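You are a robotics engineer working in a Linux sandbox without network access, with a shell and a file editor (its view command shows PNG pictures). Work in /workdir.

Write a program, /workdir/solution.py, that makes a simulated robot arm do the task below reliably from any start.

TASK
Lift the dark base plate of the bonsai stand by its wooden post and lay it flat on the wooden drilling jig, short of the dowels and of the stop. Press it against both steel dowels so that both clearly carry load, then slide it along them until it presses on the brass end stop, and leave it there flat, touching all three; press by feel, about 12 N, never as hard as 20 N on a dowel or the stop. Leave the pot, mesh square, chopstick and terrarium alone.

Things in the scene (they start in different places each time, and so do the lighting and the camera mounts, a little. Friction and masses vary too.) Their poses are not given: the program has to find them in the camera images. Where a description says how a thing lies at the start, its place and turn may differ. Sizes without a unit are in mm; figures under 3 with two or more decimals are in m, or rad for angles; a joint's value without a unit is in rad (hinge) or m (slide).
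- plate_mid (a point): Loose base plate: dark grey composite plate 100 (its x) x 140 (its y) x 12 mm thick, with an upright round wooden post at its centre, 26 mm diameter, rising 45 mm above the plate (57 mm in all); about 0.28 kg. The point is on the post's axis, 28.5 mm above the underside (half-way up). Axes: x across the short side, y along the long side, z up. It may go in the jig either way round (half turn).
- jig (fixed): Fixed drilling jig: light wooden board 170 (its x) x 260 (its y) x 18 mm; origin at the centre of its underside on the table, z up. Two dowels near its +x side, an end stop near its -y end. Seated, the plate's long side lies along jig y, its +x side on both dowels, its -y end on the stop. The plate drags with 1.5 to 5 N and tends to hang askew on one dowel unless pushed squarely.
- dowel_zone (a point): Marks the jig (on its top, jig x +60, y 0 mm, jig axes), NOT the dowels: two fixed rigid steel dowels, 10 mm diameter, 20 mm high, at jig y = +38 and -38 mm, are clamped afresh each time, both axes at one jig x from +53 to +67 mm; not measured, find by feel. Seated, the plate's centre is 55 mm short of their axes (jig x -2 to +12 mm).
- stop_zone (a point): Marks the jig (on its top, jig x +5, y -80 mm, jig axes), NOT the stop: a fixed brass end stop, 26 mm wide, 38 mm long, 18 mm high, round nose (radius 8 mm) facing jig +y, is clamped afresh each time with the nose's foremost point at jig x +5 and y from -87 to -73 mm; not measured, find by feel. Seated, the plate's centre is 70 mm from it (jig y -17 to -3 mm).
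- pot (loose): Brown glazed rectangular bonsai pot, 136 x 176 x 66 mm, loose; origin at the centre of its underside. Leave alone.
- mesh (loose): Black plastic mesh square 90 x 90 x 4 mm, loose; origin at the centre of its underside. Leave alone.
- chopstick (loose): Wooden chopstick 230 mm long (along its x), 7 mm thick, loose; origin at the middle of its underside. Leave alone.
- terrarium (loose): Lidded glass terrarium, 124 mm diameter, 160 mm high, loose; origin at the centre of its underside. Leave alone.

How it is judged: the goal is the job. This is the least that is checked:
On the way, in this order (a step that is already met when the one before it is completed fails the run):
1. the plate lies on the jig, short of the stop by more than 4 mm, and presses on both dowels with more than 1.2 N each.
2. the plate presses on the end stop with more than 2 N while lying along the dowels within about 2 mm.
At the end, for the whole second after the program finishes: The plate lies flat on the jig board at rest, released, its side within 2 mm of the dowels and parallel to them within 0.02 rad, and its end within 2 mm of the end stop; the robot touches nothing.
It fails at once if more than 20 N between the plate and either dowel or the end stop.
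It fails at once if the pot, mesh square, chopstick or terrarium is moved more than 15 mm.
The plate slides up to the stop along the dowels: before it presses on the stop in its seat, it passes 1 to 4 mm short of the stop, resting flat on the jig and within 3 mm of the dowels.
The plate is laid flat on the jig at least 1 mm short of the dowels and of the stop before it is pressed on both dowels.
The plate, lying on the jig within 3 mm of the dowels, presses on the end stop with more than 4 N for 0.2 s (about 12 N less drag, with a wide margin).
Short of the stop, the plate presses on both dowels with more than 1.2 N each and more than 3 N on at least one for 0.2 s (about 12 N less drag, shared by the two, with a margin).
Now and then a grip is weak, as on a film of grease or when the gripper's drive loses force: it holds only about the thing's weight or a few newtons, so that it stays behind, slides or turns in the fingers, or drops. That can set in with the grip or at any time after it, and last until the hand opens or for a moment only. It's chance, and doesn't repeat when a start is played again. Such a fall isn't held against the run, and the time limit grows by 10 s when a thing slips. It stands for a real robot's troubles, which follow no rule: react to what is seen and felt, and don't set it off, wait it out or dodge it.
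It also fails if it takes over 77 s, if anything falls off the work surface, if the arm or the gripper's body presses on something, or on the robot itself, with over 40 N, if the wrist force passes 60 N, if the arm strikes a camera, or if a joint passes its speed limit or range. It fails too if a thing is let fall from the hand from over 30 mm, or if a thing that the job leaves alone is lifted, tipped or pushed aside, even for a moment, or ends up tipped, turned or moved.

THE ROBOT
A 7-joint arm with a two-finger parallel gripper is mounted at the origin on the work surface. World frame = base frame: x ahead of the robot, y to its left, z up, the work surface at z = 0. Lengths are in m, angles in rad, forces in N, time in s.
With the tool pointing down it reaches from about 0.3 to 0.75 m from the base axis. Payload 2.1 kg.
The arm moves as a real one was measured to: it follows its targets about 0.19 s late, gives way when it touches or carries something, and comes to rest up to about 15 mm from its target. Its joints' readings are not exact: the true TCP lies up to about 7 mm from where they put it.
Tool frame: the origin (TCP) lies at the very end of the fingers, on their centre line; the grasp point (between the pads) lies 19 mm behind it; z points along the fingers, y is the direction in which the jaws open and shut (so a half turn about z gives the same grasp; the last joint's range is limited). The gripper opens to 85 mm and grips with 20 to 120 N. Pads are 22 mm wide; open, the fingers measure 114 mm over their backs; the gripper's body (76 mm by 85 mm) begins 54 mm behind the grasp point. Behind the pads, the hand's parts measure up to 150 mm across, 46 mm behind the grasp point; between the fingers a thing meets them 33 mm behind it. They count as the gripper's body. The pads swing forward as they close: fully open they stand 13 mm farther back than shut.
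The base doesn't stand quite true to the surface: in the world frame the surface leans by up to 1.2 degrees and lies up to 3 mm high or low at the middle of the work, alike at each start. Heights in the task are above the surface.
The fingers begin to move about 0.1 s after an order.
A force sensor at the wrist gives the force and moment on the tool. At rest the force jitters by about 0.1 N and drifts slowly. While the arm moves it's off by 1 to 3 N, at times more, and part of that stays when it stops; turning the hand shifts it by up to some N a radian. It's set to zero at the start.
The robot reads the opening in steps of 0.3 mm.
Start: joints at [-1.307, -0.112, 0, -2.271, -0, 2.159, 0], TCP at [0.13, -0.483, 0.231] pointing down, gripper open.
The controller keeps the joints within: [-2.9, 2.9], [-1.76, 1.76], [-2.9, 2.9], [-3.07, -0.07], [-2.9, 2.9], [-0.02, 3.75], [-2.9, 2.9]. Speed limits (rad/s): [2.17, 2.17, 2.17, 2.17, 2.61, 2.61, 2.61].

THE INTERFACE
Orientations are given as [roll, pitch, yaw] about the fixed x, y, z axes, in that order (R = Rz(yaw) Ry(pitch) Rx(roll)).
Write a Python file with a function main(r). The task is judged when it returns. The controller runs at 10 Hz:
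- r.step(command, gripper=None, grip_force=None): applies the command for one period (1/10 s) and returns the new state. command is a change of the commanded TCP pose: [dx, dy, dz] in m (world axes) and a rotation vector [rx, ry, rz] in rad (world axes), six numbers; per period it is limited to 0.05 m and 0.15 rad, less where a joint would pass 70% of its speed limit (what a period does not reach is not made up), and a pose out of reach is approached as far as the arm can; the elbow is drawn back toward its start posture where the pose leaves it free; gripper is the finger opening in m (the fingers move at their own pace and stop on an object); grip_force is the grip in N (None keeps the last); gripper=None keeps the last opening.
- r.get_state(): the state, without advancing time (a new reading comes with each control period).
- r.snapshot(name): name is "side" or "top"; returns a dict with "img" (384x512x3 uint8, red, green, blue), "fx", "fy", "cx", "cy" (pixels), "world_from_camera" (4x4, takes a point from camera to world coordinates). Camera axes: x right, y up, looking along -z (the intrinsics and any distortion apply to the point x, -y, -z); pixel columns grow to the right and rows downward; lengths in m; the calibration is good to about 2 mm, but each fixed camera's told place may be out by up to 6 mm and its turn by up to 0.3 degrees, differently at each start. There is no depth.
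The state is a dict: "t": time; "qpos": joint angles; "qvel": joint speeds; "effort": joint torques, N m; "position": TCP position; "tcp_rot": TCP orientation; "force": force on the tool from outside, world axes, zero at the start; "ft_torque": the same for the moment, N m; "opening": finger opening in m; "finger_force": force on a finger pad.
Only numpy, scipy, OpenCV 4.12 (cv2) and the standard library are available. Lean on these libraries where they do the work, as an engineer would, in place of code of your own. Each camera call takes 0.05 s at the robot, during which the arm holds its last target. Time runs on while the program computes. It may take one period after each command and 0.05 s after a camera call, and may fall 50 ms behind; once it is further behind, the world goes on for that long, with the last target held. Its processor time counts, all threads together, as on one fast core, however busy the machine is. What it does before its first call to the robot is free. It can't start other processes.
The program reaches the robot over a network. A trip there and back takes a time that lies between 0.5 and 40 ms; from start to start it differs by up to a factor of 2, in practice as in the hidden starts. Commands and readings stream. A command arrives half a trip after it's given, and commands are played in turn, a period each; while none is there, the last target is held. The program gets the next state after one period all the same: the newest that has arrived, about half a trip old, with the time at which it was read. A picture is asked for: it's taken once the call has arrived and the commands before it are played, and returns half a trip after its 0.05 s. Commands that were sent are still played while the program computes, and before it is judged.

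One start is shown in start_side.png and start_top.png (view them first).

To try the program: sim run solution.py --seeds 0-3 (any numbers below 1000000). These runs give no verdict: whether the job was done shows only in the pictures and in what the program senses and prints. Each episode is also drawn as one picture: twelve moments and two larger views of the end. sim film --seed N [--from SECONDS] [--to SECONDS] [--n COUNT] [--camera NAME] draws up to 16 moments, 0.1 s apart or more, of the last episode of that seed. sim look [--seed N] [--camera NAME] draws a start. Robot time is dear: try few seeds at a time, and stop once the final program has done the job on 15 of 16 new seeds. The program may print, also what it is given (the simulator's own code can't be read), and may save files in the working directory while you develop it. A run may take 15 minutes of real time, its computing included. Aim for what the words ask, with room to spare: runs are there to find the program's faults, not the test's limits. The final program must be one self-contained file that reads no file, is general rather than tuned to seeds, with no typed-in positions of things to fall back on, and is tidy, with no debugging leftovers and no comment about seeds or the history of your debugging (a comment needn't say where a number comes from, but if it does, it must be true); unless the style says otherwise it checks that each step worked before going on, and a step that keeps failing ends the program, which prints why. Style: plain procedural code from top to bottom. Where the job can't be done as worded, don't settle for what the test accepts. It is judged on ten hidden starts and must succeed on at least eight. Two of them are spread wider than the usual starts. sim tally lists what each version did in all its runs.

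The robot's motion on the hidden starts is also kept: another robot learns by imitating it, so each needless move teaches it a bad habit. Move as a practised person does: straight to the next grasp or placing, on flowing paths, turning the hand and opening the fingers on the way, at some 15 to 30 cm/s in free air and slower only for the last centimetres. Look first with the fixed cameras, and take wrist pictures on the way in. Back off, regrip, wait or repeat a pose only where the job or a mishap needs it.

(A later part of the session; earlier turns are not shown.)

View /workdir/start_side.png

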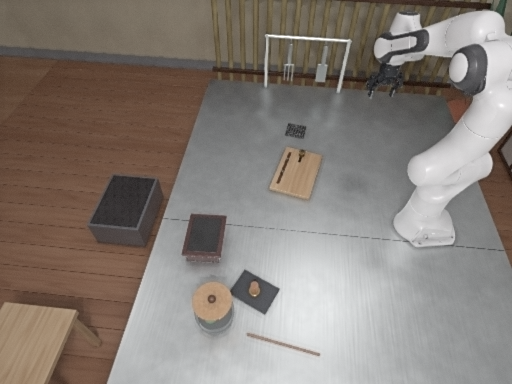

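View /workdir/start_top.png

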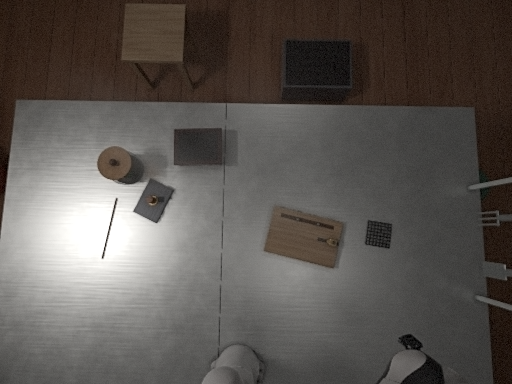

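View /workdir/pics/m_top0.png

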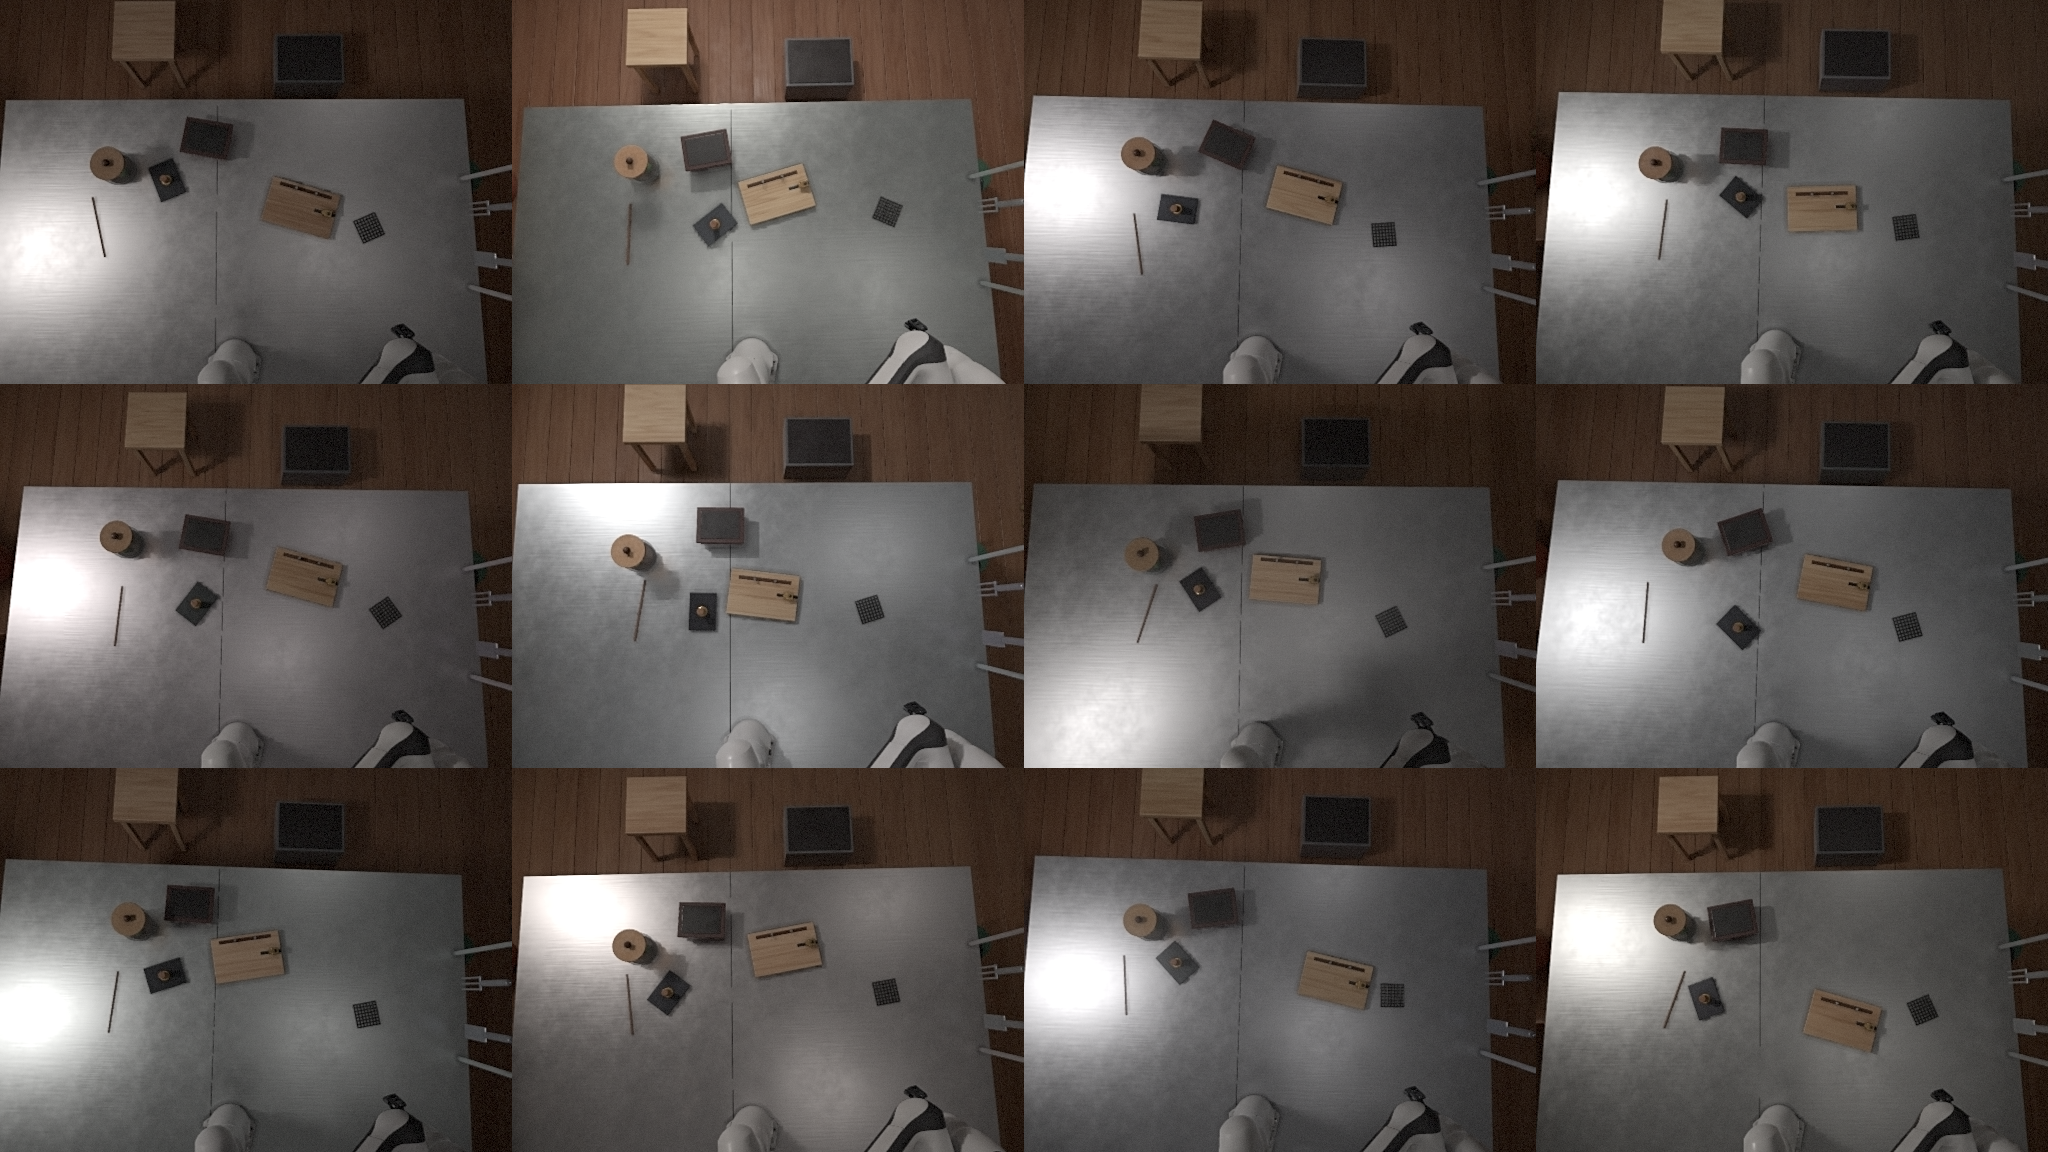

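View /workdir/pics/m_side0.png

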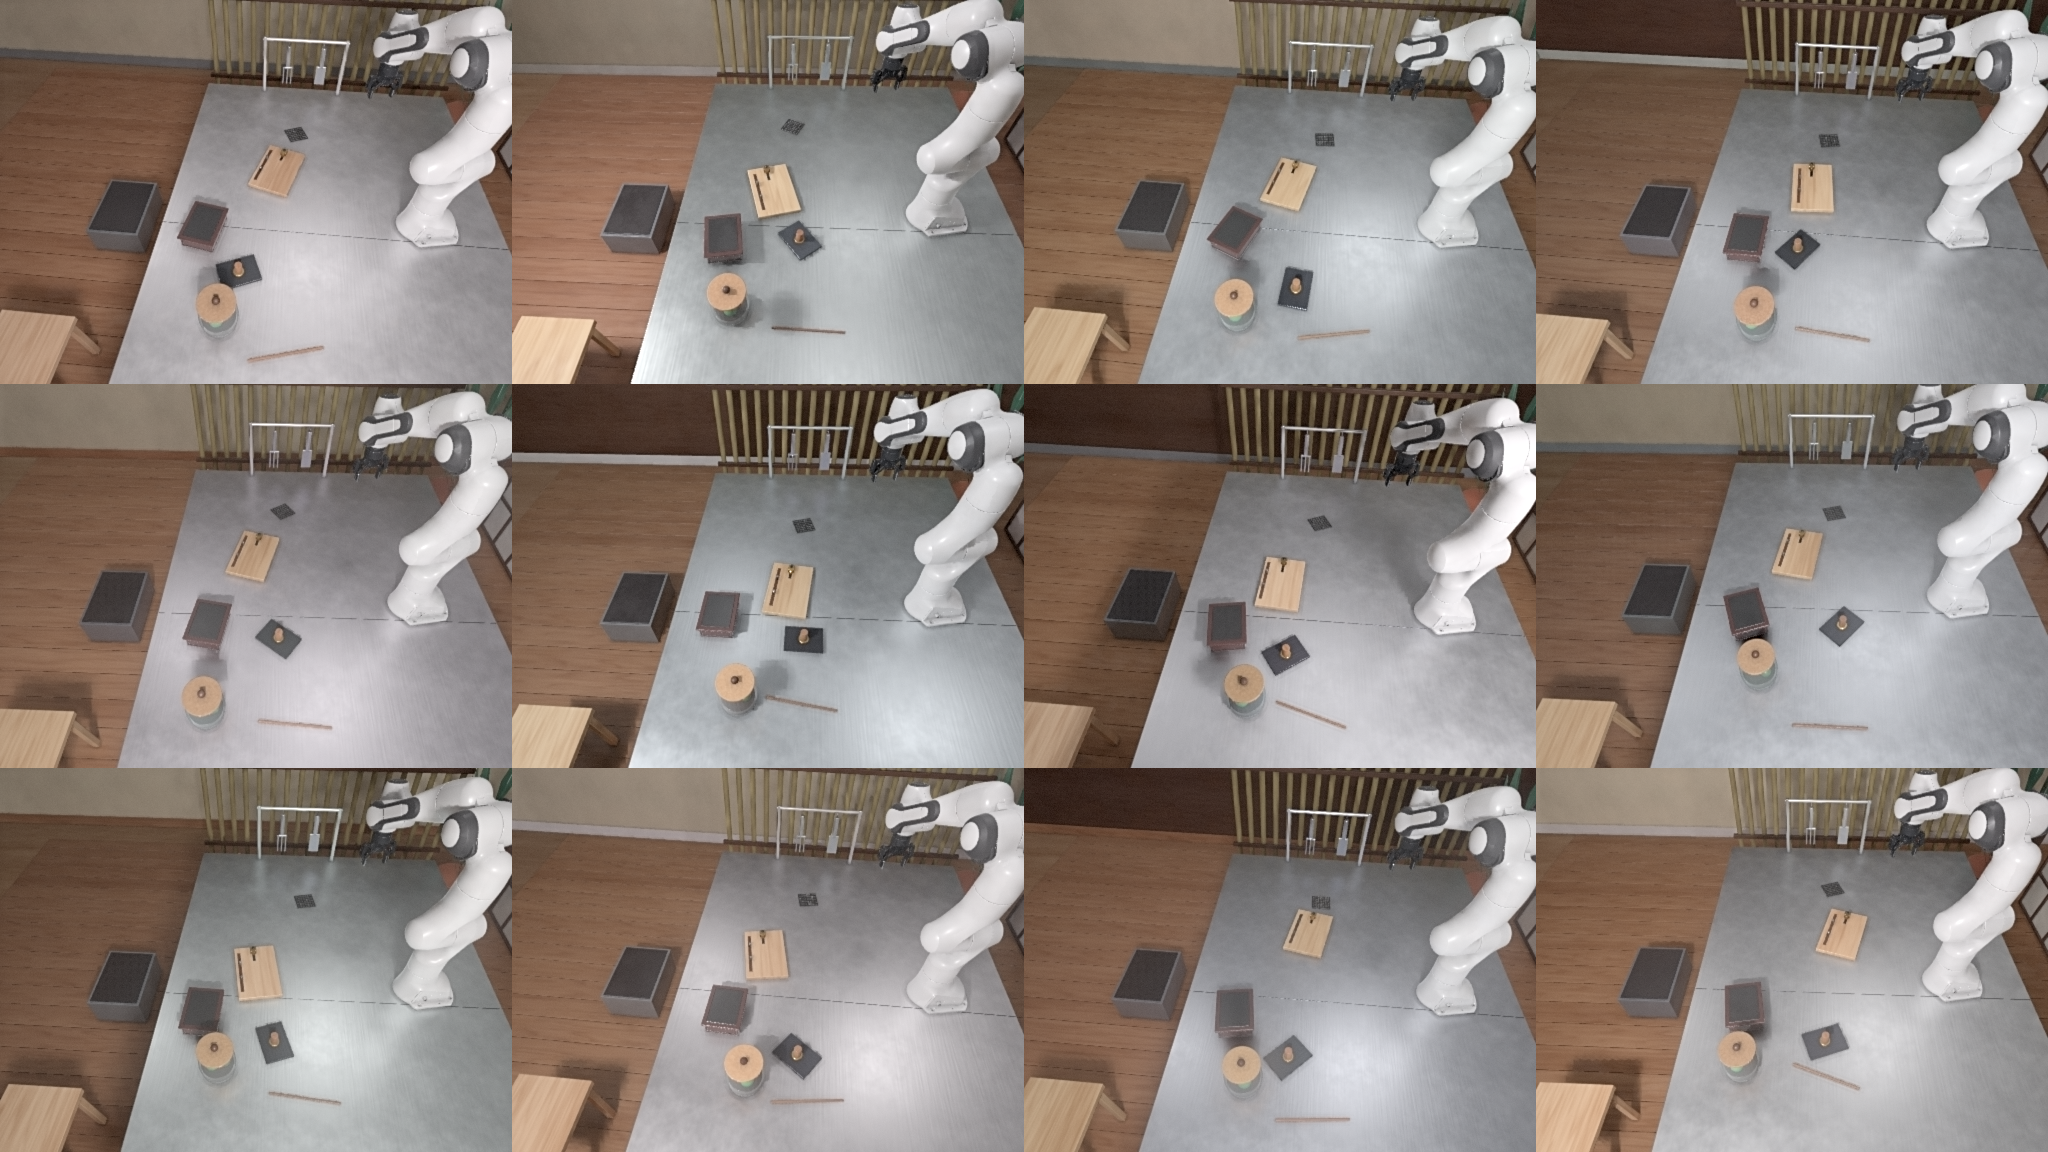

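```bash
cd /workdir; cat > rect.py <<'E'
import pickle,cv2,numpy as np
def proj(c,P):
    T=np.array(c['world_from_camera']);q=(P-T[:3,3])@T[:3,:3]
    return np.stack([c['cx']+c['fx']*q[...,0]/-q[...,2],c['cy']+c['fy']*q[...,1]/q[...,2]],-1)
def rect(c,z,x0,x1,y0,y1,res):
    X,Y=np.meshgrid(np.arange(x1,x0,-res),np.arange(y1,y0,-res),indexing='ij')
    uv=proj(c,np.stack([X,Y,X*0+z],-1)).astype(np.float32)
    return cv2.remap(c['img'],uv[...,0],uv[...,1],cv2.INTER_CUBIC)
if __name__=='__main__':
    rows=[]
    for s in (0,1,10):
        d=pickle.load(open('data/s%d.pkl'%s,'rb'))
        rows.append(np.hstack([rect(d[c],0.015,0.35,0.85,-0.5,0.5,0.001) for c in('top','side')]))
    cv2.imwrite('pics/r.png',np.vstack(rows)[:,:,::-1])
E
python3 rect.py
```

View /workdir/pics/r.png

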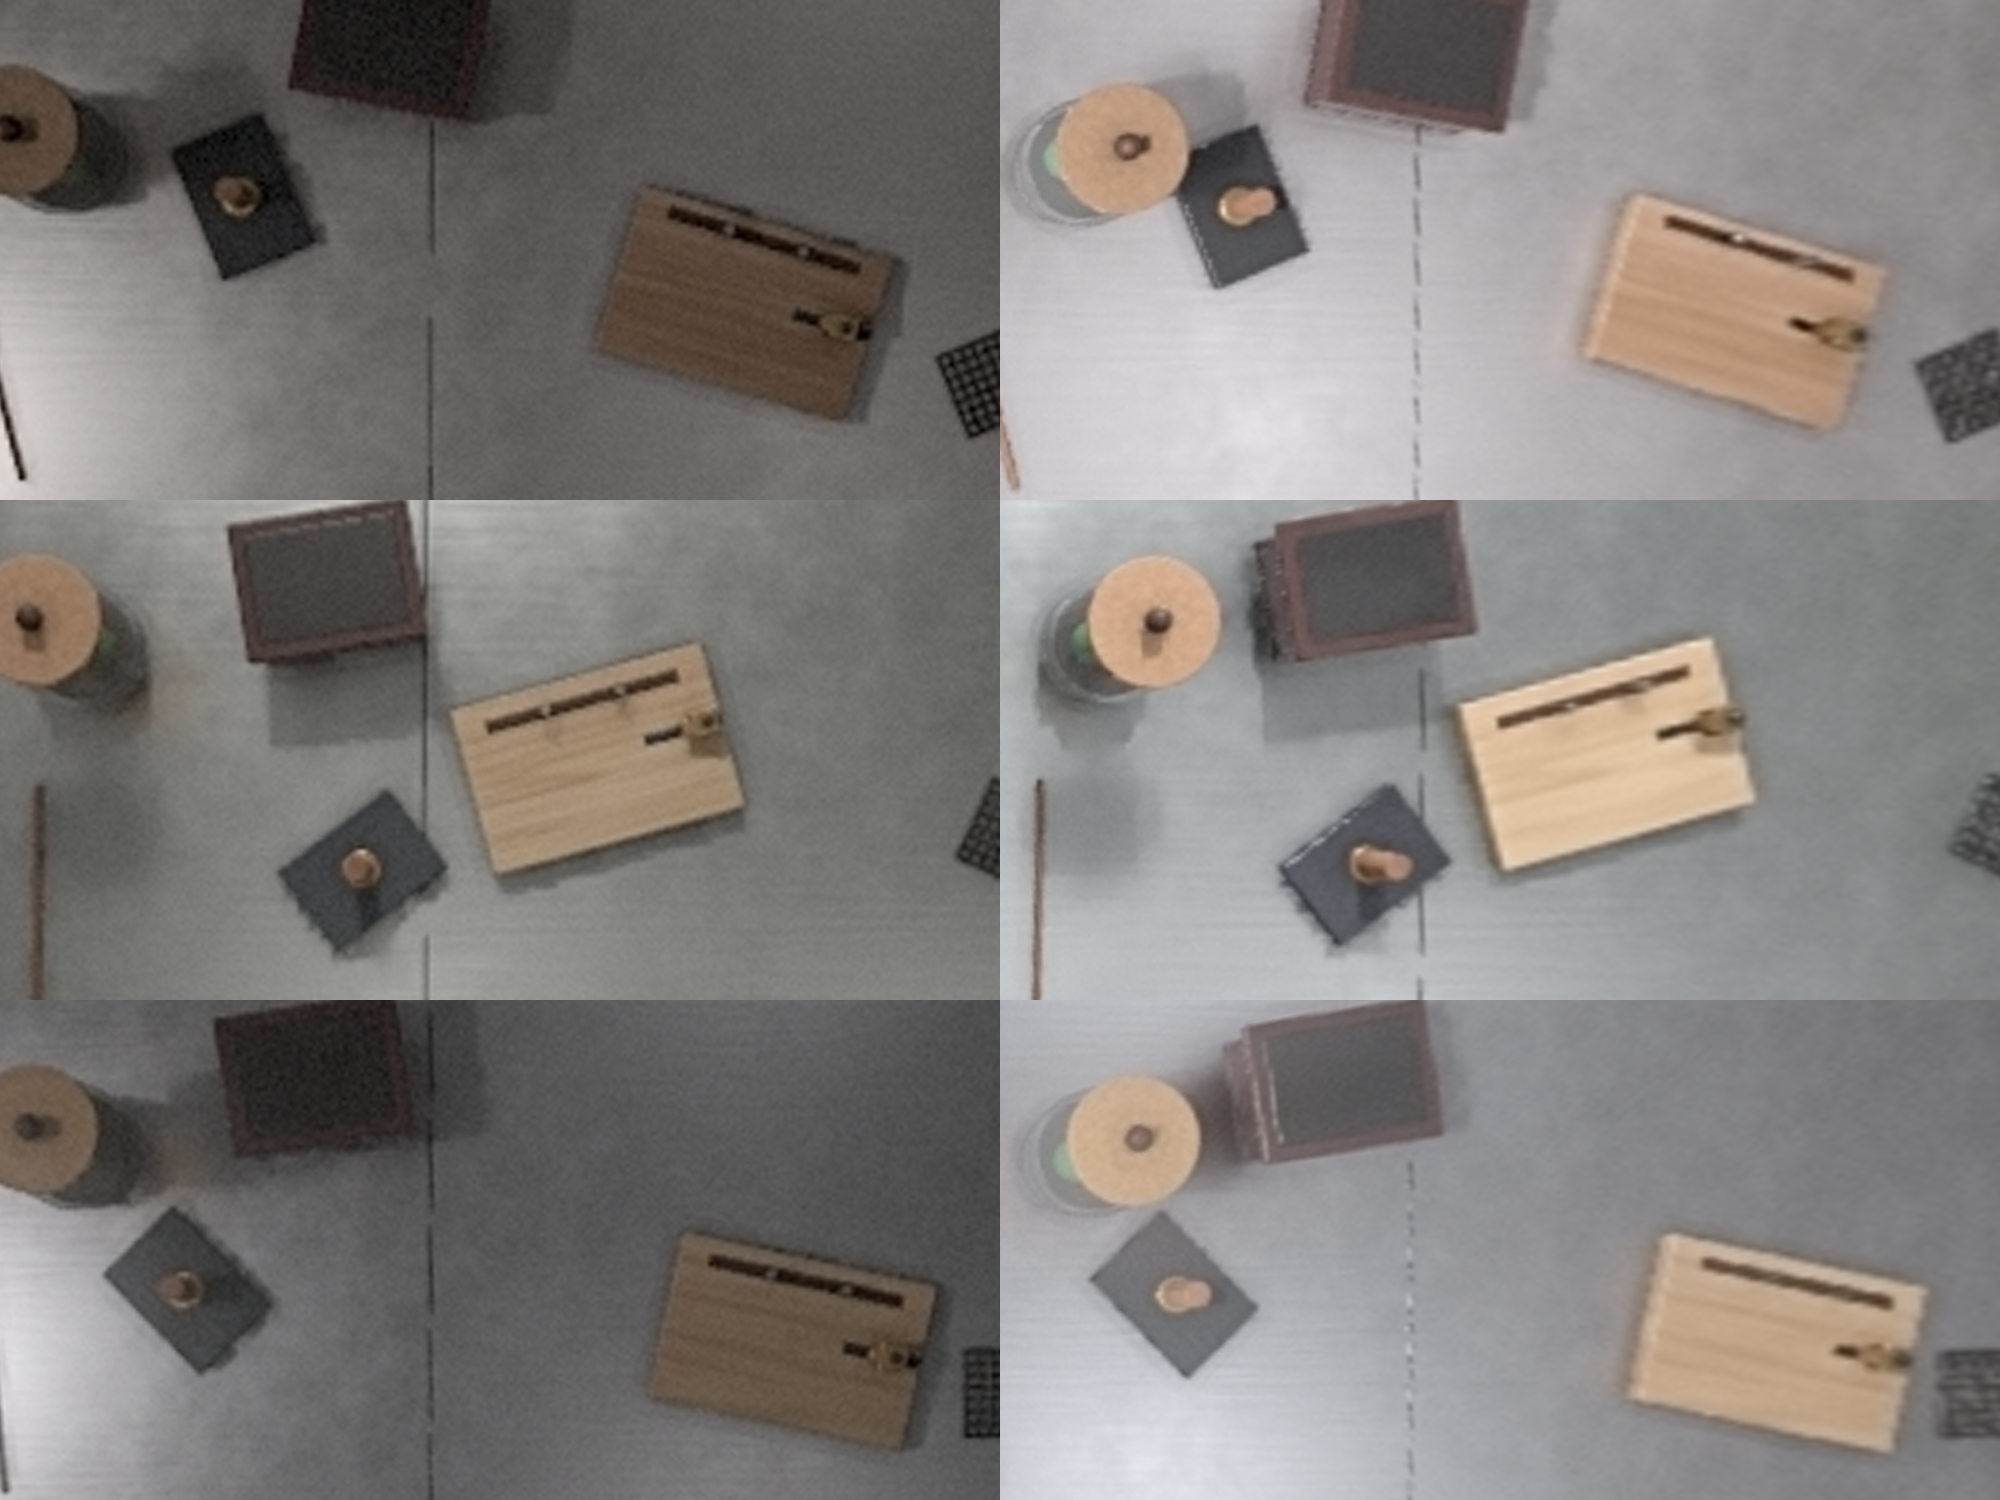

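```bash
cd /workdir; cat > per.py <<'E'
import cv2
import numpy as np
from scipy.ndimage import gaussian_filter1d, map_coordinates
from scipy.optimize import least_squares
from scipy.spatial.transform import Rotation

PLATE = np.array([0.100, 0.140, 0.012])
BOARD = np.array([0.170, 0.260, 0.018])
CELL = 0.005
MAP_X = np.arange(0.15, 0.95, CELL)
MAP_Y = np.arange(-0.65, 0.65, CELL)

def rot2(a):
    return np.array([[np.cos(a), -np.sin(a)], [np.sin(a), np.cos(a)]])

def project(shot, points):
    pose = np.asarray(shot["world_from_camera"])
    q = (points - pose[:3, 3]) @ pose[:3, :3]
    return (shot["cx"] - shot["fx"] * q[..., 0] / q[..., 2],
            shot["cy"] + shot["fy"] * q[..., 1] / q[..., 2])

def features(shot):
    img = shot["img"].astype(np.float32)
    total = img.sum(axis=2)
    wood = (img[..., 0] - img[..., 2]) / (total + 30)
    return dict(shot, light=np.log(total + 30), wood=wood)

def sample(shot, key, points):
    u, v = project(shot, points)
    return cv2.remap(shot[key], u.astype(np.float32), v.astype(np.float32), cv2.INTER_LINEAR, borderMode=cv2.BORDER_REPLICATE)

def plan_view(shot, key, z):
    x, y = np.meshgrid(MAP_X, MAP_Y, indexing="ij")
    return sample(shot, key, np.dstack([x, y, np.full_like(x, z)]))

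def local_grid(radius, yaw):
    a = np.arange(-round(radius/CELL), round(radius/CELL) + 1) * CELL
    p = np.dstack(np.meshgrid(a, a, indexing="ij")) @ rot2(yaw)
    return p[..., 0], p[..., 1]

def box(x, y, w, l):
    return np.clip(0.5 - np.maximum(abs(x) - w / 2, abs(y) - l / 2) / CELL, 0, 1)

def contrast(inner, outer):
    return (inner / inner.sum() - outer / outer.sum()).astype(np.float32)

def best(scores, yaws):
    k, i, j = np.unravel_index(np.argmax(scores), np.shape(scores))
    return np.array([MAP_X[i], MAP_Y[j], yaws[k]]), scores[k][i, j]

def outline_kernel(size, yaw, band=0.015):
    x, y = local_grid(np.hypot(*size[:2]) / 2 + 1.5*band, yaw)
    body = box(x, y, *size[:2])
    return contrast(body - box(x, y, *(size[:2] - 2 * band)), box(x, y, *(size[:2] + 2 * band)) - body)

def find_board(shots):
    wood = np.mean([np.clip(plan_view(s, "wood", BOARD[2]*0.7), 0, 0.15) for s in shots], axis=0)
    yaws = np.arange(0, np.pi, np.pi / 36)
    pose, score = best([cv2.filter2D(wood, -1, outline_kernel(BOARD, a)) for a in yaws], yaws)
    return pose, score

def find_plate(shots, z=0):
    light = np.mean([plan_view(s, "light", z+PLATE[2]*0.7) for s in shots], axis=0)
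    wood = np.mean([plan_view(s, "wood", z+0.02) for s in shots], axis=0)
    x, y = local_grid(0.05, 0)
    rad = np.hypot(x, y)
    post = cv2.filter2D(wood, -1, contrast(1.0*(rad < 0.018), 1.0*((rad > 0.03) & (rad < 0.045))))
    post = np.clip(post, 0, 0.1)*10
    yaws = np.arange(0, np.pi, np.pi / 24)
    return best([-cv2.filter2D(light, -1, outline_kernel(PLATE, a)) * post for a in yaws], yaws)

def fit_outline(shot, key, sign, size, pose, z, reach=0.012):
    eye = np.asarray(shot["world_from_camera"])[:3, 3]
    normals, points = [], []
    for n in np.array([[1, 0], [-1, 0], [0, 1], [0, -1]]):
        t = n[::-1]
        half = abs(t) @ size[:2] / 2 - 0.008
        for s in np.linspace(-half, half, int(half / 0.002)):
            normals.append(n); points.append(n * size[:2] / 2 + s * t)
    normals, points = np.array(normals), np.array(points)
    for reach in (reach, 0.006):
        n = normals @ rot2(pose[2]).T
        p = points @ rot2(pose[2]).T + pose[:2]
        facing = np.sum(n * (eye[:2] - p), axis=1) > 0
        h = np.where(facing, z, z + size[2])
        d = np.arange(-reach - 0.005, reach + 0.0051, 0.0005)
        xy = p[:, None] + d[None, :, None] * n[:, None]
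        prof = sample(shot, key, np.dstack([xy, np.tile(h[:, None], len(d))]))
        if key=='light': prof=np.exp(prof/2)
        g = gaussian_filter1d(sign * prof, 3, axis=1, order=1)[:, 10:-10]
        k = g.argmax(axis=1)
        strength = g.max(axis=1)
        good = (k > 0) & (k < g.shape[1] - 1) & (strength > 0.3 * np.median(strength))
        edge = (p + d[10:-10][k][:, None] * n)[good]
        def miss(q):
            return np.sum(((edge - q[:2]) @ rot2(q[2]) - points[good]) * normals[good], axis=1) - q[3]
        fit = least_squares(lambda q: np.append(miss(q), q[3]), np.append(pose, 0), loss="cauchy", f_scale=0.001, x_scale=[1, 1, 15, 1])
        pose = fit.x[:3]
    return pose, np.sum(abs(miss(fit.x)) < 0.002) / len(points), fit.x[3]
E
cat > tp.py <<'E'
import pickle,time
from per import *
import rect
cv2.setNumThreads(1)
np.set_printoptions(precision=1,suppress=True,linewidth=200)
tiles=[];D=[]
for s in range(24):
    d=pickle.load(open('data/s%d.pkl'%s,'rb'))
    t=time.process_time()
    sh=[features(d[c]) for c in('top','side')]
    b,sb=find_board(sh);p,sp=find_plate(sh)
    t1=time.process_time()
    fb=[fit_outline(x,'wood',-1,BOARD,b,0,.015) for x in sh]
    fp=[fit_outline(x,'light',1,PLATE,p,0,.015) for x in sh]
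    D.append(np.r_[fb[0][0]-fb[1][0],fp[0][0]-fp[1][0]]*1000)
    print(s,'%.2f %.2f'%(t1-t,time.process_time()-t1),'B',b*1000,'%.2f'%sb,(fb[0][0]-fb[1][0])*1000,np.array([[f[1]*100,f[2]*1e3] for f in fb]).ravel(),'P',p*1000,'%.2f'%sp,(fp[0][0]-fp[1][0])*1000,np.array([[f[1]*100,f[2]*1e3] for f in fp]).ravel())
    for c,f in zip(('top','side'),fp):
        q=f[0];im=rect.rect(d[c],0.012,q[0]-.1,q[0]+.1,q[1]-.1,q[1]+.1,0.001)[:200,:200].copy()
        cs=(np.array([[1,1],[1,-1],[-1,-1],[-1,1]])*PLATE[:2]/2)@rot2(q[2]).T
        cv2.polylines(im,[np.int32(np.round(100-cs[:,::-1]*1000))],True,(0,255,0));tiles.append(im)
print(np.mean(D,0),np.std(D,0))
cv2.imwrite('pics/r.png',np.vstack([np.hstack(tiles[i:i+8]) for i in range(0,48,8)])[:,:,::-1])
E
python3 tp.py
```

View /workdir/pics/r.png

```text
0 0.13 0.03 B [ 540.  -240.  2879.8] 0.06 [ 7.8 -5.6 11.9] [61.6  1.7 80.3  2.8] P [ 650.   260.  1963.5] 0.61 [10.3 -1.5 -5.2] [91.3 -0.1 84.6 -0.8]
1 0.13 0.03 B [ 590.  -100.   261.8] 0.05 [-6.1 13.7  1.5] [87.9  4.4 49.   4.6] P [480.  135.  654.5] 0.43 [-6.   7.  -2.9] [87.5  0.3 84.6 -0.2]
2 0.13 0.03 B [ 595.  -170.  2879.8] 0.06 [-2.5 -6.3  1.3] [88.4  4.4 92.9  3.7] P [ 535.   310.  3010.7] 0.65 [-0.3  3.4  0.6] [99.   0.  75.  -0.4]
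3 0.13 0.03 B [ 525.  -170.    87.3] 0.06 [ 1.4 -0.5 -0.8] [84.8  3.6 42.4  5.1] P [ 560.   145.  2487.1] 0.67 [ 0.6 -1.6 -3.1] [83.7 -0.3 99.  -1.1]
4 0.13 0.02 B [ 605.  -240.  2879.8] 0.06 [-0.7 -0.4 -3.4] [71.7  1.1 86.4  3.8] P [500.  170.  916.3] 0.58 [ 2.5  1.4 -5.7] [87.5 -0.1 97.1 -1.1]
5 0.13 0.03 B [ 525.   -55.  3054.3] 0.06 [-0.6 -3.  -9.1] [85.4  4.1 73.2  3.6] P [ 465.   175.  1570.8] 0.67 [ 0.2 -3.8 -5.7] [95.2 -0.5 98.1 -0.9]
6 0.13 0.03 B [ 590.  -100.  3054.3] 0.05 [-0.4 -0.  13.7] [65.7 -3.2 72.2 -2.5] P [ 555.   225.  2225.3] 0.59 [-2.9 -5.1 10.6] [94.2 -0.5 97.1 -0.6]
7 0.13 0.02 B [ 585.  -215.  2967.1] 0.06 [ 0.1 -5.5  2.6] [83.3  2.5 91.4  3.9] P [ 405.   145.  2356.2] 0.55 [ 0.3 -6.5  0.8] [89.4 -0.7 99.  -1.2]
8 0.14 0.03 B [605.  -55.  174.5] 0.06 [-4.6  2.8 10.1] [63.6 -4.4 81.8  4. ] P [530.  255.  392.7] 0.65 [4.1 3.5 0.9] [97.1 -0.4 98.1 -0.5]
9 0.14 0.03 B [ 645.  -135.   174.5] 0.05 [  6.4 -10.   -3.6] [83.8  4.5 64.1  2.7] P [495.  315.  916.3] 0.52 [ 6.8 -6.7 -3. ] [97.1 -0.2 94.2 -0.9]
10 0.14 0.03 B [ 510.  -290.  2967.1] 0.05 [  2.8 -11.   -2.5] [90.4  2.  76.8  4.4] P [ 560.   320.  2356.2] 0.29 [ 4.3 -7.7 -0.6] [79.8  0.1 98.1 -0.7]
11 0.14 0.03 B [ 375.  -245.  2879.8] 0.06 [-11.8  -0.2   5.2] [73.7  2.7 68.2  4.7] P [ 460.   275.  1963.5] 0.44 [-11.6   0.4  -3.4] [ 78.8   0.4 100.   -0.5]
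12 0.14 0.03 B [ 455.  -180.  2967.1] 0.06 [ -1.3   6.5 -14.4] [81.8  2.6 75.3  0.9] P [ 385.   205.  2748.9] 0.68 [ -1.    3.2 -10.6] [94.2 -0.8 99.  -0.7]
13 0.14 0.03 B [ 580.  -130.  2967.1] 0.05 [13.5  9.1  2.5] [92.9  3.6 80.3  1.2] P [ 425.   95. 2618.] 0.48 [11.5  6.4 -0.3] [ 86.5   0.1 100.   -1. ]
14 0.15 0.03 B [ 460.  -260.   174.5] 0.06 [ 1.8 -3.3  4.4] [80.3  4.4 21.2 -1.4] P [ 450.   310.  1701.7] 0.51 [-5.7  5.8  7.1] [97.1  0.1 92.3 -0.9]
15 0.15 0.03 B [ 515.  -140.  2879.8] 0.05 [ 5.7 -1.2 10.2] [90.4  3.6 59.1  1.1] P [ 445.   145.  2487.1] 0.52 [ 2.9 -2.5  7.7] [94.2 -0.2 97.1 -1.3]
16 0.14 0.03 B [ 480.  -290.  3054.3] 0.05 [-0.8 -8.4 -4.1] [80.8  3.8 57.1 -4.6] P [ 570.   330.  1439.9] 0.66 [-8.9  0.  15.4] [ 95.2  -0.4 100.   -0.5]
17 0.14 0.02 B [ 575.  -200.  3054.3] 0.05 [-6.3 12.4  2.4] [91.9  3.1 83.3  4.5] P [ 415.   290.  2487.1] 0.52 [-5.5  8.2  1. ] [ 84.6  -0.1 100.   -0.8]
18 0.14 0.03 B [ 390.  -210.  2879.8] 0.06 [-0.1 -9.9 -1.4] [58.6 -0.3 79.3  3.9] P [480.  305.  392.7] 0.48 [ 1.2 -6.7  4.9] [83.7  0.7 89.4 -0.8]
19 0.13 0.02 B [ 530.  -105.  2879.8] 0.07 [ 0.8 -1.  -1.1] [89.9  1.1 85.9  1.7] P [ 595.   305.  2879.8] 0.55 [0.5 0.6 4.1] [ 95.2   0.  100.   -0.6]
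20 0.14 0.03 B [ 510. -245.    0.] 0.05 [-7.4 -3.  -0. ] [75.8  2.  91.9  4.3] P [ 415.   210.  2094.4] 0.54 [-6.6 -2.2  2.6] [ 77.9   0.2 100.   -0.9]
21 0.14 0.03 B [ 555.  -175.  2879.8] 0.04 [11.1  0.9  1.9] [88.9  3.7 80.3  4.8] P [600.  125.  261.8] 0.40 [11.7  2.8  0.7] [88.5  0.8 99.  -0.8]
22 0.14 0.03 B [ 610.  -160.    87.3] 0.05 [ 0.8 -0.8  1.2] [87.4  3.7 72.7  3.4] P [525.  225.  523.6] 0.49 [ 3.5 -2.5 -2.6] [95.2  0.3 98.1 -0.7]
23 0.13 0.02 B [ 570.  -240.  2879.8] 0.06 [-2.1 -0.9 -6.2] [90.9  2.6 89.4  3.1] P [ 465.   255.  2748.9] 0.63 [ 3.   0.1 -6.4] [ 98.1  -0.1 100.   -0.9]
[ 0.3 -1.1  0.9  0.6 -0.2  0.3] [5.6 6.4 6.3 6.  4.5 5.8]
```

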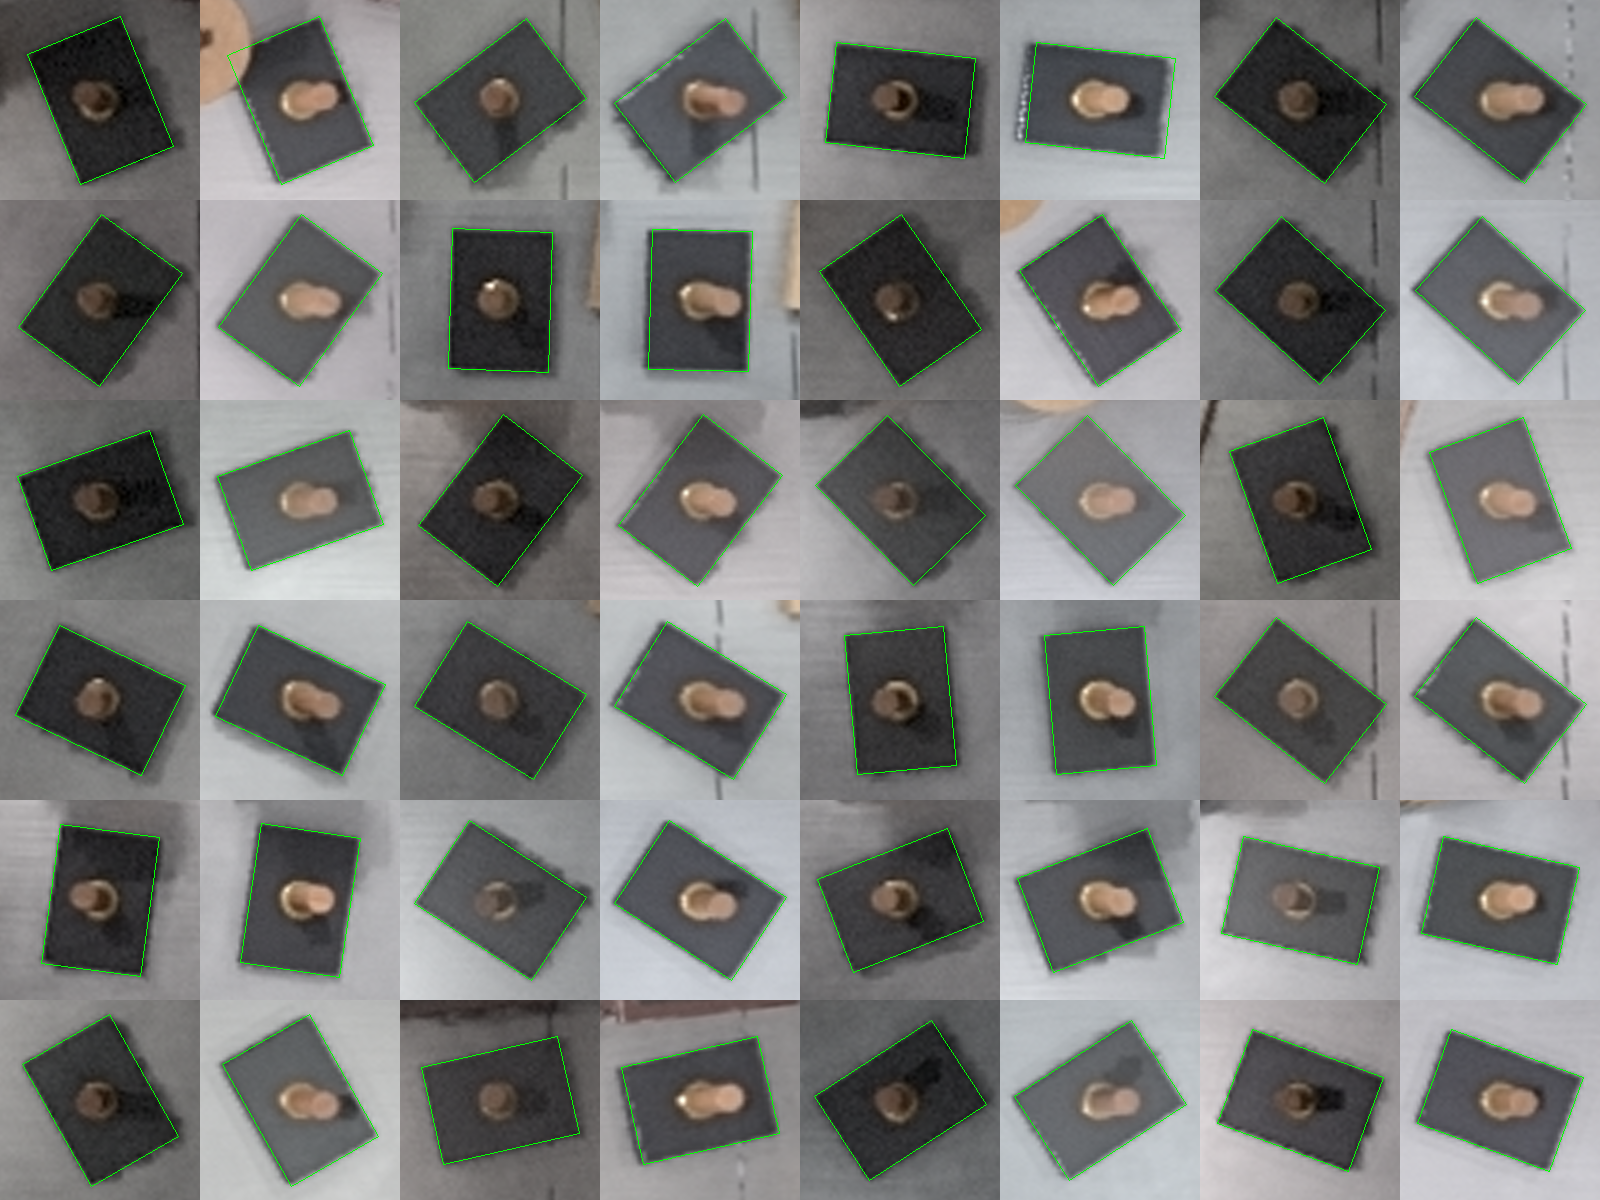

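```bash
cd /workdir; sed -i 's|return dict(shot, light=np.log(total + 30), wood=wood)|return dict(shot, light=np.log(total + 30), wood=wood, warm=img[...,0]-img[...,2])|' per.py; cat > tj.py <<'E'
import pickle,time
from per import *
import rect
np.set_printoptions(precision=1,suppress=True,linewidth=200)
tiles=[];D=[]
for s in range(24):
    d=pickle.load(open('data/s%d.pkl'%s,'rb'))
    sh=[features(d[c]) for c in('top','side')]
    b,sb=find_board(sh)
    if b[2]>1.6:b[2]-=np.pi
    fb=[fit_outline(x,'warm',-1,BOARD,b,0,.015) for x in sh]
    print(s,(fb[0][0]-fb[1][0])*1000,np.array([[f[1]*100,f[2]*1e3] for f in fb]).ravel())
    for c,f in zip(('top','side'),fb):
        q=f[0]
        g=np.dstack(np.meshgrid(np.arange(100,-100,-1),np.arange(150,-150,-1),indexing='ij'))*.001
        P=g@rot2(q[2]).T+q[:2]
        uv=rect.proj(d[c],np.dstack([P,P[...,0]*0+.018])).astype(np.float32)
        im=cv2.remap(d[c]['img'],uv[...,0],uv[...,1],cv2.INTER_CUBIC)
        tiles.append(im)
m=[cv2.resize(np.mean(tiles[i::2],0),None,fx=3,fy=3).astype(np.uint8) for i in(0,1)]
for t in tiles: cv2.rectangle(t,(20,15),(280,185),(0,255,0))
cv2.imwrite('pics/r.png',np.vstack([np.hstack(m)]+[np.hstack(tiles[i:i+6]) for i in range(0,24,6)])[:,:,::-1])
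E
python3 tj.py
```

View /workdir/pics/r.png

```text
0 [ 7.1 -4.9  3.6] [82.8 -0.  67.2 -0.8]
1 [-6.  13.6 -2. ] [91.9 -0.2 74.7  0.1]
2 [-2.4 -6.9  0.3] [87.9  0.3 74.2 -0.4]
3 [ 0.7 -0.2  1.1] [91.9  0.1 81.3  0.7]
4 [-0.6  1.7 -4.2] [84.8 -0.7 75.3 -0.5]
5 [-1.  -2.7 -5.1] [92.9 -0.1 79.8 -0.5]
6 [-2.4 -2.8  0.9] [80.8  0.3 72.7  0.6]
7 [-0.5 -4.  -5.4] [89.4 -0.4 80.3 -0.4]
8 [ 3.3  5.1 -2.8] [85.9  0.4 76.8  0.4]
9 [ 4.5 -8.  -7.7] [84.8 -0.1 70.7 -0.4]
10 [ 1.8 -9.3 -0.5] [80.8 -0.6 69.2  0.2]
11 [-12.1   0.2   3. ] [88.9 -0.3 79.8 -0.4]
12 [ -3.5   6.8 -14.6] [93.9 -0.8 73.2 -0.6]
13 [11.5  8.3 -1. ] [88.4  0.  77.8 -1. ]
14 [-6.4  5.1 -0.7] [90.4  0.  76.3 -0.9]
15 [ 3.9 -2.3  1.2] [84.3 -0.4 70.2 -1. ]
16 [-10.   -0.1   1.9] [91.9 -0.3 69.7  0.2]
17 [-6.8 13.  -1.4] [81.3 -0.1 76.8  0.3]
18 [ 1.2 -8.7 -1.7] [83.3 -1.  69.7 -0.3]
19 [-0.   0.5  0.9] [90.9 -0.4 78.8 -1.1]
20 [-7.1 -1.8 -6.5] [86.9  0.1 84.8 -0.6]
21 [10.2  2.2 -4.9] [81.3  0.  75.3 -0.8]
22 [ 1.3 -2.9  3.3] [88.9  0.1 67.2 -0.1]
23 [-1.8 -1.  -8.2] [83.8 -0.3 72.7 -0.8]
```

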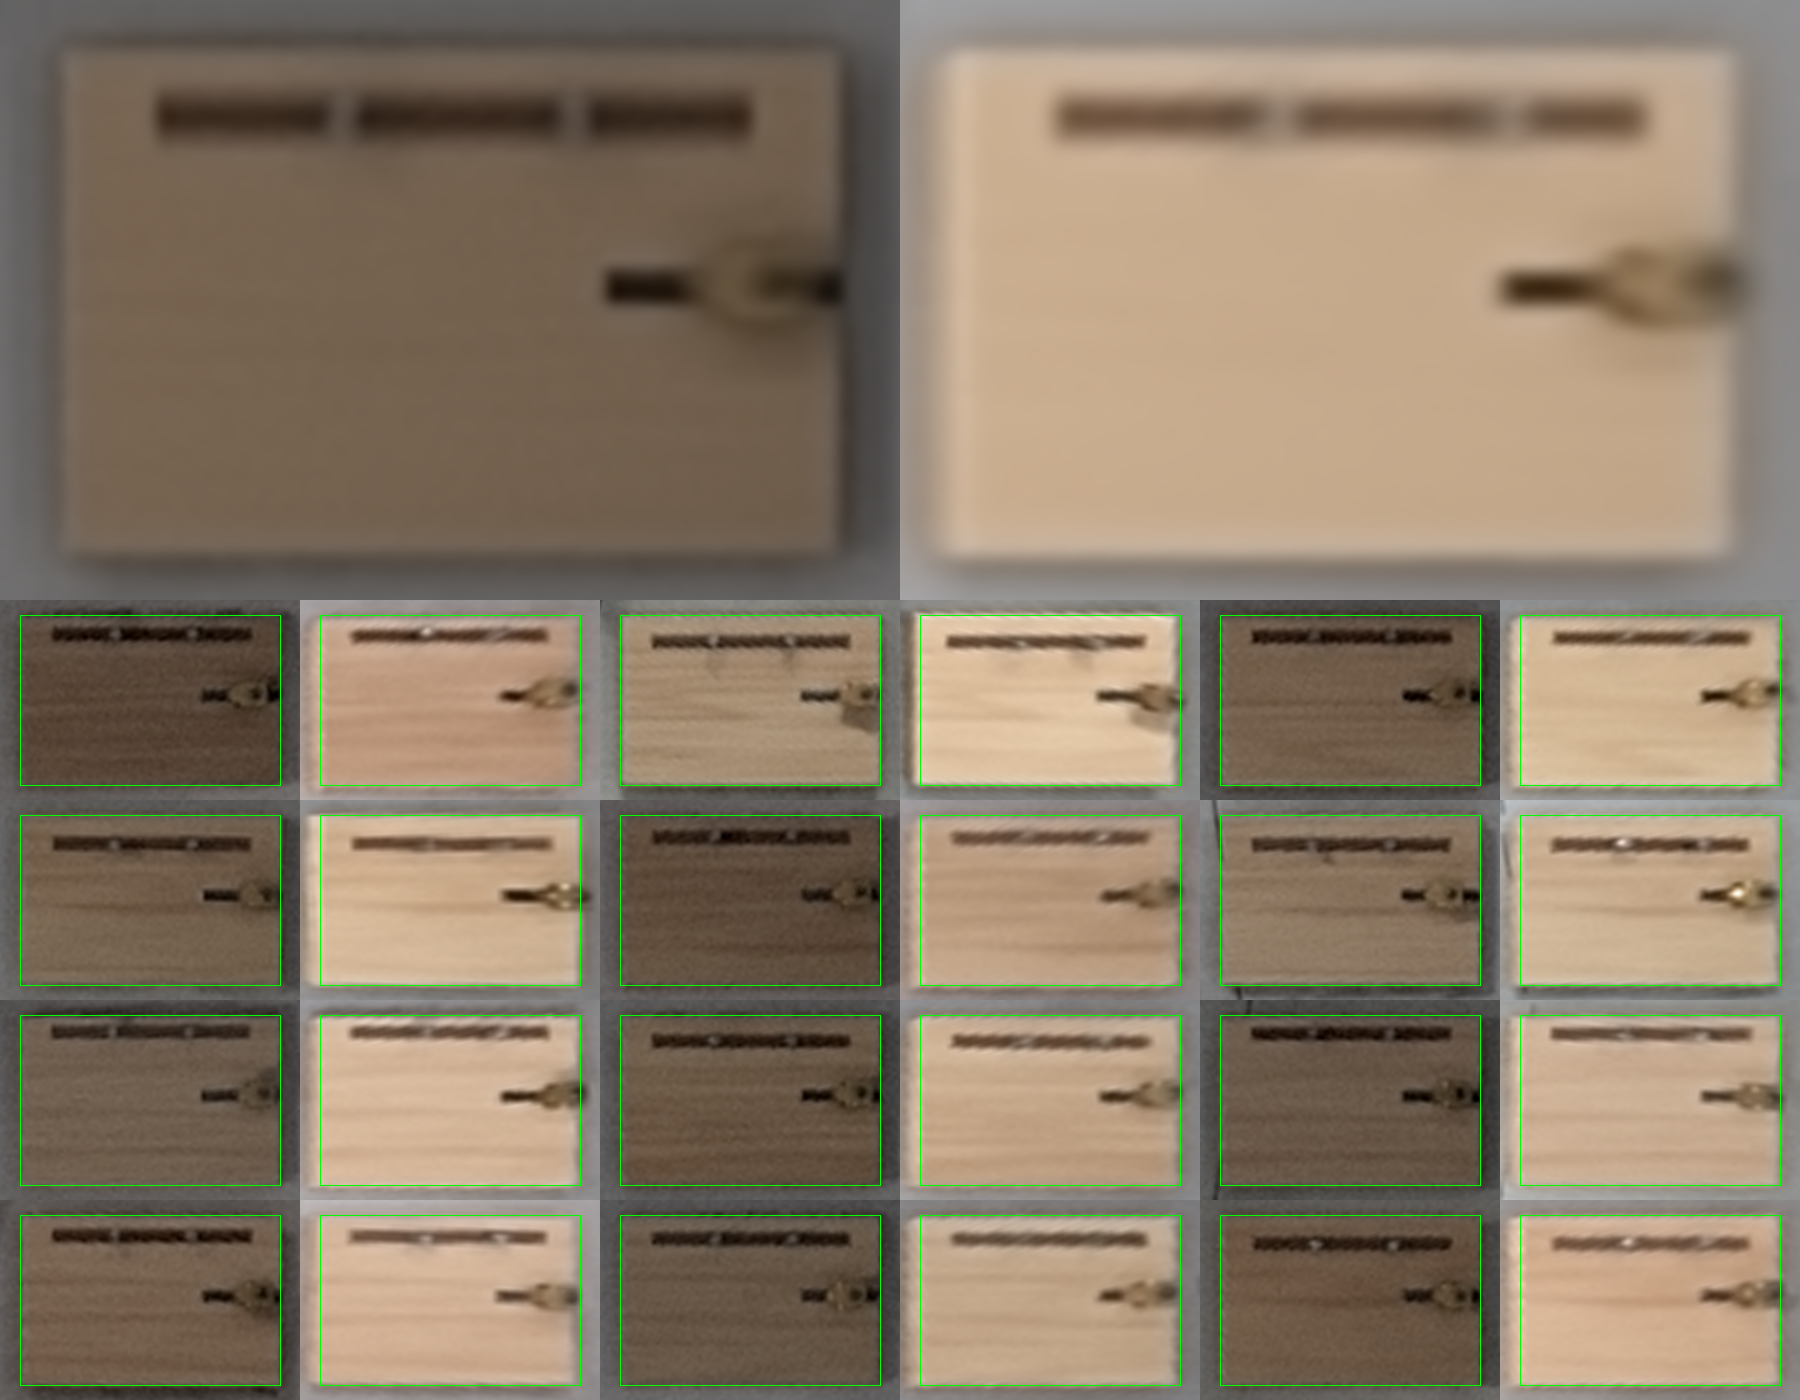

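```bash
cd /workdir; mkdir -p logs; cat per.py > ex1.py; cat >> ex1.py <<'E'

import pickle
def main(r):
    LOG=[];SH=[]
    sh=[features(r.snapshot(c)) for c in('top','side')]
    b,_=find_board(sh);p,_=find_plate(sh)
    if b[2]>1.6:b[2]-=np.pi
    b=np.mean([fit_outline(x,'warm',-1,BOARD,b,0,.015)[0] for x in sh],0)
    p=np.mean([fit_outline(x,'light',1,PLATE,p,0,.015)[0] for x in sh],0)
    s=r.get_state()
    A=dict(p=s['position'].copy(),R=Rotation.from_euler('xyz',s['tcp_rot']),s=s)
    def step(pos,R,tag,**k):
        A['s']=r.step(np.r_[pos-A['p'],(R*A['R'].inv()).as_rotvec()],**k)
        A['p']=np.array(pos);A['R']=R
        LOG.append(dict(A['s'],cp=A['p'],cR=R.as_euler('xyz'),tag=tag));return A['s']
    def down(y): return Rotation.from_euler('xyz',[np.pi,0,y])
    def move(pos,R,T,tag,**k):
        p0,R0=A['p'],A['R'];n=int(T*10)
        for i in range(1,n+1):
            u=i/n;u=u*u*(3-2*u)
            step(p0+u*(pos-p0),Rotation.from_rotvec(u*(R*R0.inv()).as_rotvec())*R0,tag,**k)
    def hold(n,tag,**k):
        for i in range(n):step(A['p'],A['R'],tag,**k)
    def snap(): SH.append((A['s'],r.snapshot('top'),r.snapshot('side')))
    def servo(pos,n,tag):
        for i in range(n):step(A['p']+0.25*(pos-A['s']['position']),A['R'],tag)
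    turn=(b[2]-p[2]+np.pi/2)%np.pi-np.pi/2
    y0=(p[2]+np.pi/2+0.5+np.pi/2)%np.pi-np.pi/2-0.5
    print(b,p,turn,y0)
    move(np.r_[p[:2],.12],down(y0),4,'app',gripper=0.07);hold(6,'h');snap()
    servo(np.r_[p[:2],.12],10,'servo')
    move(A['p']-[0,0,.095],A['R'],1.5,'desc');hold(4,'h');servo(np.r_[p[:2],.022],8,'servo');snap()
    hold(12,'grip',gripper=0,grip_force=70)
    move(A['p']+[0,0,.085],A['R'],1,'lift');hold(6,'h')
    q=b[:2]+rot2(b[2])@[-.018,.015]
    move(np.r_[q,A['p'][2]],down(y0+turn),2.5,'carry');hold(4,'h');servo(np.r_[q,.1],8,'servo');snap()
    move(A['p']-[0,0,.045],A['R'],1,'desc');hold(5,'h')
    f0=A['s']['force'].copy()
    for i in range(40):
        s=step(A['p']-[0,0,.001],A['R'],'touch')
        if s['force'][2]-f0[2]>6:break
    hold(8,'h');snap()
    ex=np.r_[rot2(b[2])[:,0],0];ey=np.r_[rot2(b[2])[:,1],0]
    for i in range(70):
        s=step(A['p']+ex*.001,A['R'],'px')
        if (f0-s['force'])@ex>11:break
    hold(8,'h')
    R0=A['R']
    move(A['p'],Rotation.from_rotvec([0,0,.03])*R0,1,'rz+');move(A['p'],Rotation.from_rotvec([0,0,-.03])*R0,2,'rz-');move(A['p'],R0,1,'rz0')
    for i in range(70):
        s=step(A['p']-ey*.001,A['R'],'py')
        if (s['force']-f0)@ey>14:break
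    hold(8,'h');snap()
    hold(8,'open',gripper=.06)
    move(A['p']+[0,0,.1],A['R'],1,'up');hold(4,'h');snap()
    pickle.dump(dict(log=LOG,sh=SH,b=b,p=p,f0=f0),open('logs/ex1_%.3f.pkl'%b[0],'wb'))
E
sim run ex1.py --seeds 3-4; ls logs pics
cat > show.py <<'E'
import pickle,sys,numpy as np
from scipy.spatial.transform import Rotation as Ro
np.set_printoptions(precision=1,suppress=True,linewidth=220,floatmode='fixed',sign=' ')
d=pickle.load(open(sys.argv[1],'rb'));J=Ro.from_euler('z',d['b'][2]).as_matrix();o=np.r_[d['b'][:2],0]
t0=float(sys.argv[2]) if len(sys.argv)>2 else 0;t1=float(sys.argv[3]) if len(sys.argv)>3 else 1e9
f=lambda v,w=6,p=1:' '.join('%*.*f'%(w,p,x) for x in v)
for s in d['log']:
    if not t0<=s['t']<=t1: continue
    R=Ro.from_euler('xyz',s['tcp_rot']);e=(Ro.from_euler('xyz',s['cR'])*R.inv()).as_rotvec()
    z=-R.as_matrix()[:,2]@J
    print('%5.1f %-6s'%(s['t'],s['tag'][:6]),f((s['position']-o)@J*1e3),'|',f((s['cp']-s['position'])@J*1e3,5),'|',f([-z[1]*1e3,z[0]*1e3,(s['tcp_rot'][2]-d['b'][2])*1e3],4,0),'|',f(e@J*1e3,3,0),'|F',f(s['force']@J,5),'|M',f(s['ft_torque']@J,5,2),'|%.1f %.0f'%(s['opening']*1e3,s['finger_force']))
E
```

```text
seed 3: ran (42.07 s, 0.13 s of it while the program computed)
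  peaks (forces smoothed over 0.04 s; joint_speed as a share of its limit): {'wrist_N': 22.62, 'joint_speed': 0.3}
  printed:
    [ 0.52434159 -0.1659436   0.05044781] [0.56163086 0.14371337 2.4751814 ] 0.7168590657683898 0.9043850736589558
seed 4: ran (41.82 s, 0.13 s of it while the program computed)
  peaks (forces smoothed over 0.04 s; joint_speed as a share of its limit): {'wrist_N': 21.31, 'joint_speed': 0.24}
  printed:
    [ 0.60872954 -0.23873034 -0.25641908] [0.49987272 0.16924277 0.93850692] -1.1949260050064765 -0.6322894063145483
seed 3 drawn, picture: /workdir/pics/film_28_3.png
seed 4 drawn, picture: /workdir/pics/film_28_4.png
2 run
logs:
ex1_0.524.pkl
ex1_0.609.pkl

pics:
film_28_3.png
film_28_4.png
look_1.png
look_2.png
look_3.png
look_4.png
look_5.png
look_6.png
m_side0.png
m_side12.png
m_top0.png
m_top12.png
r.png
```

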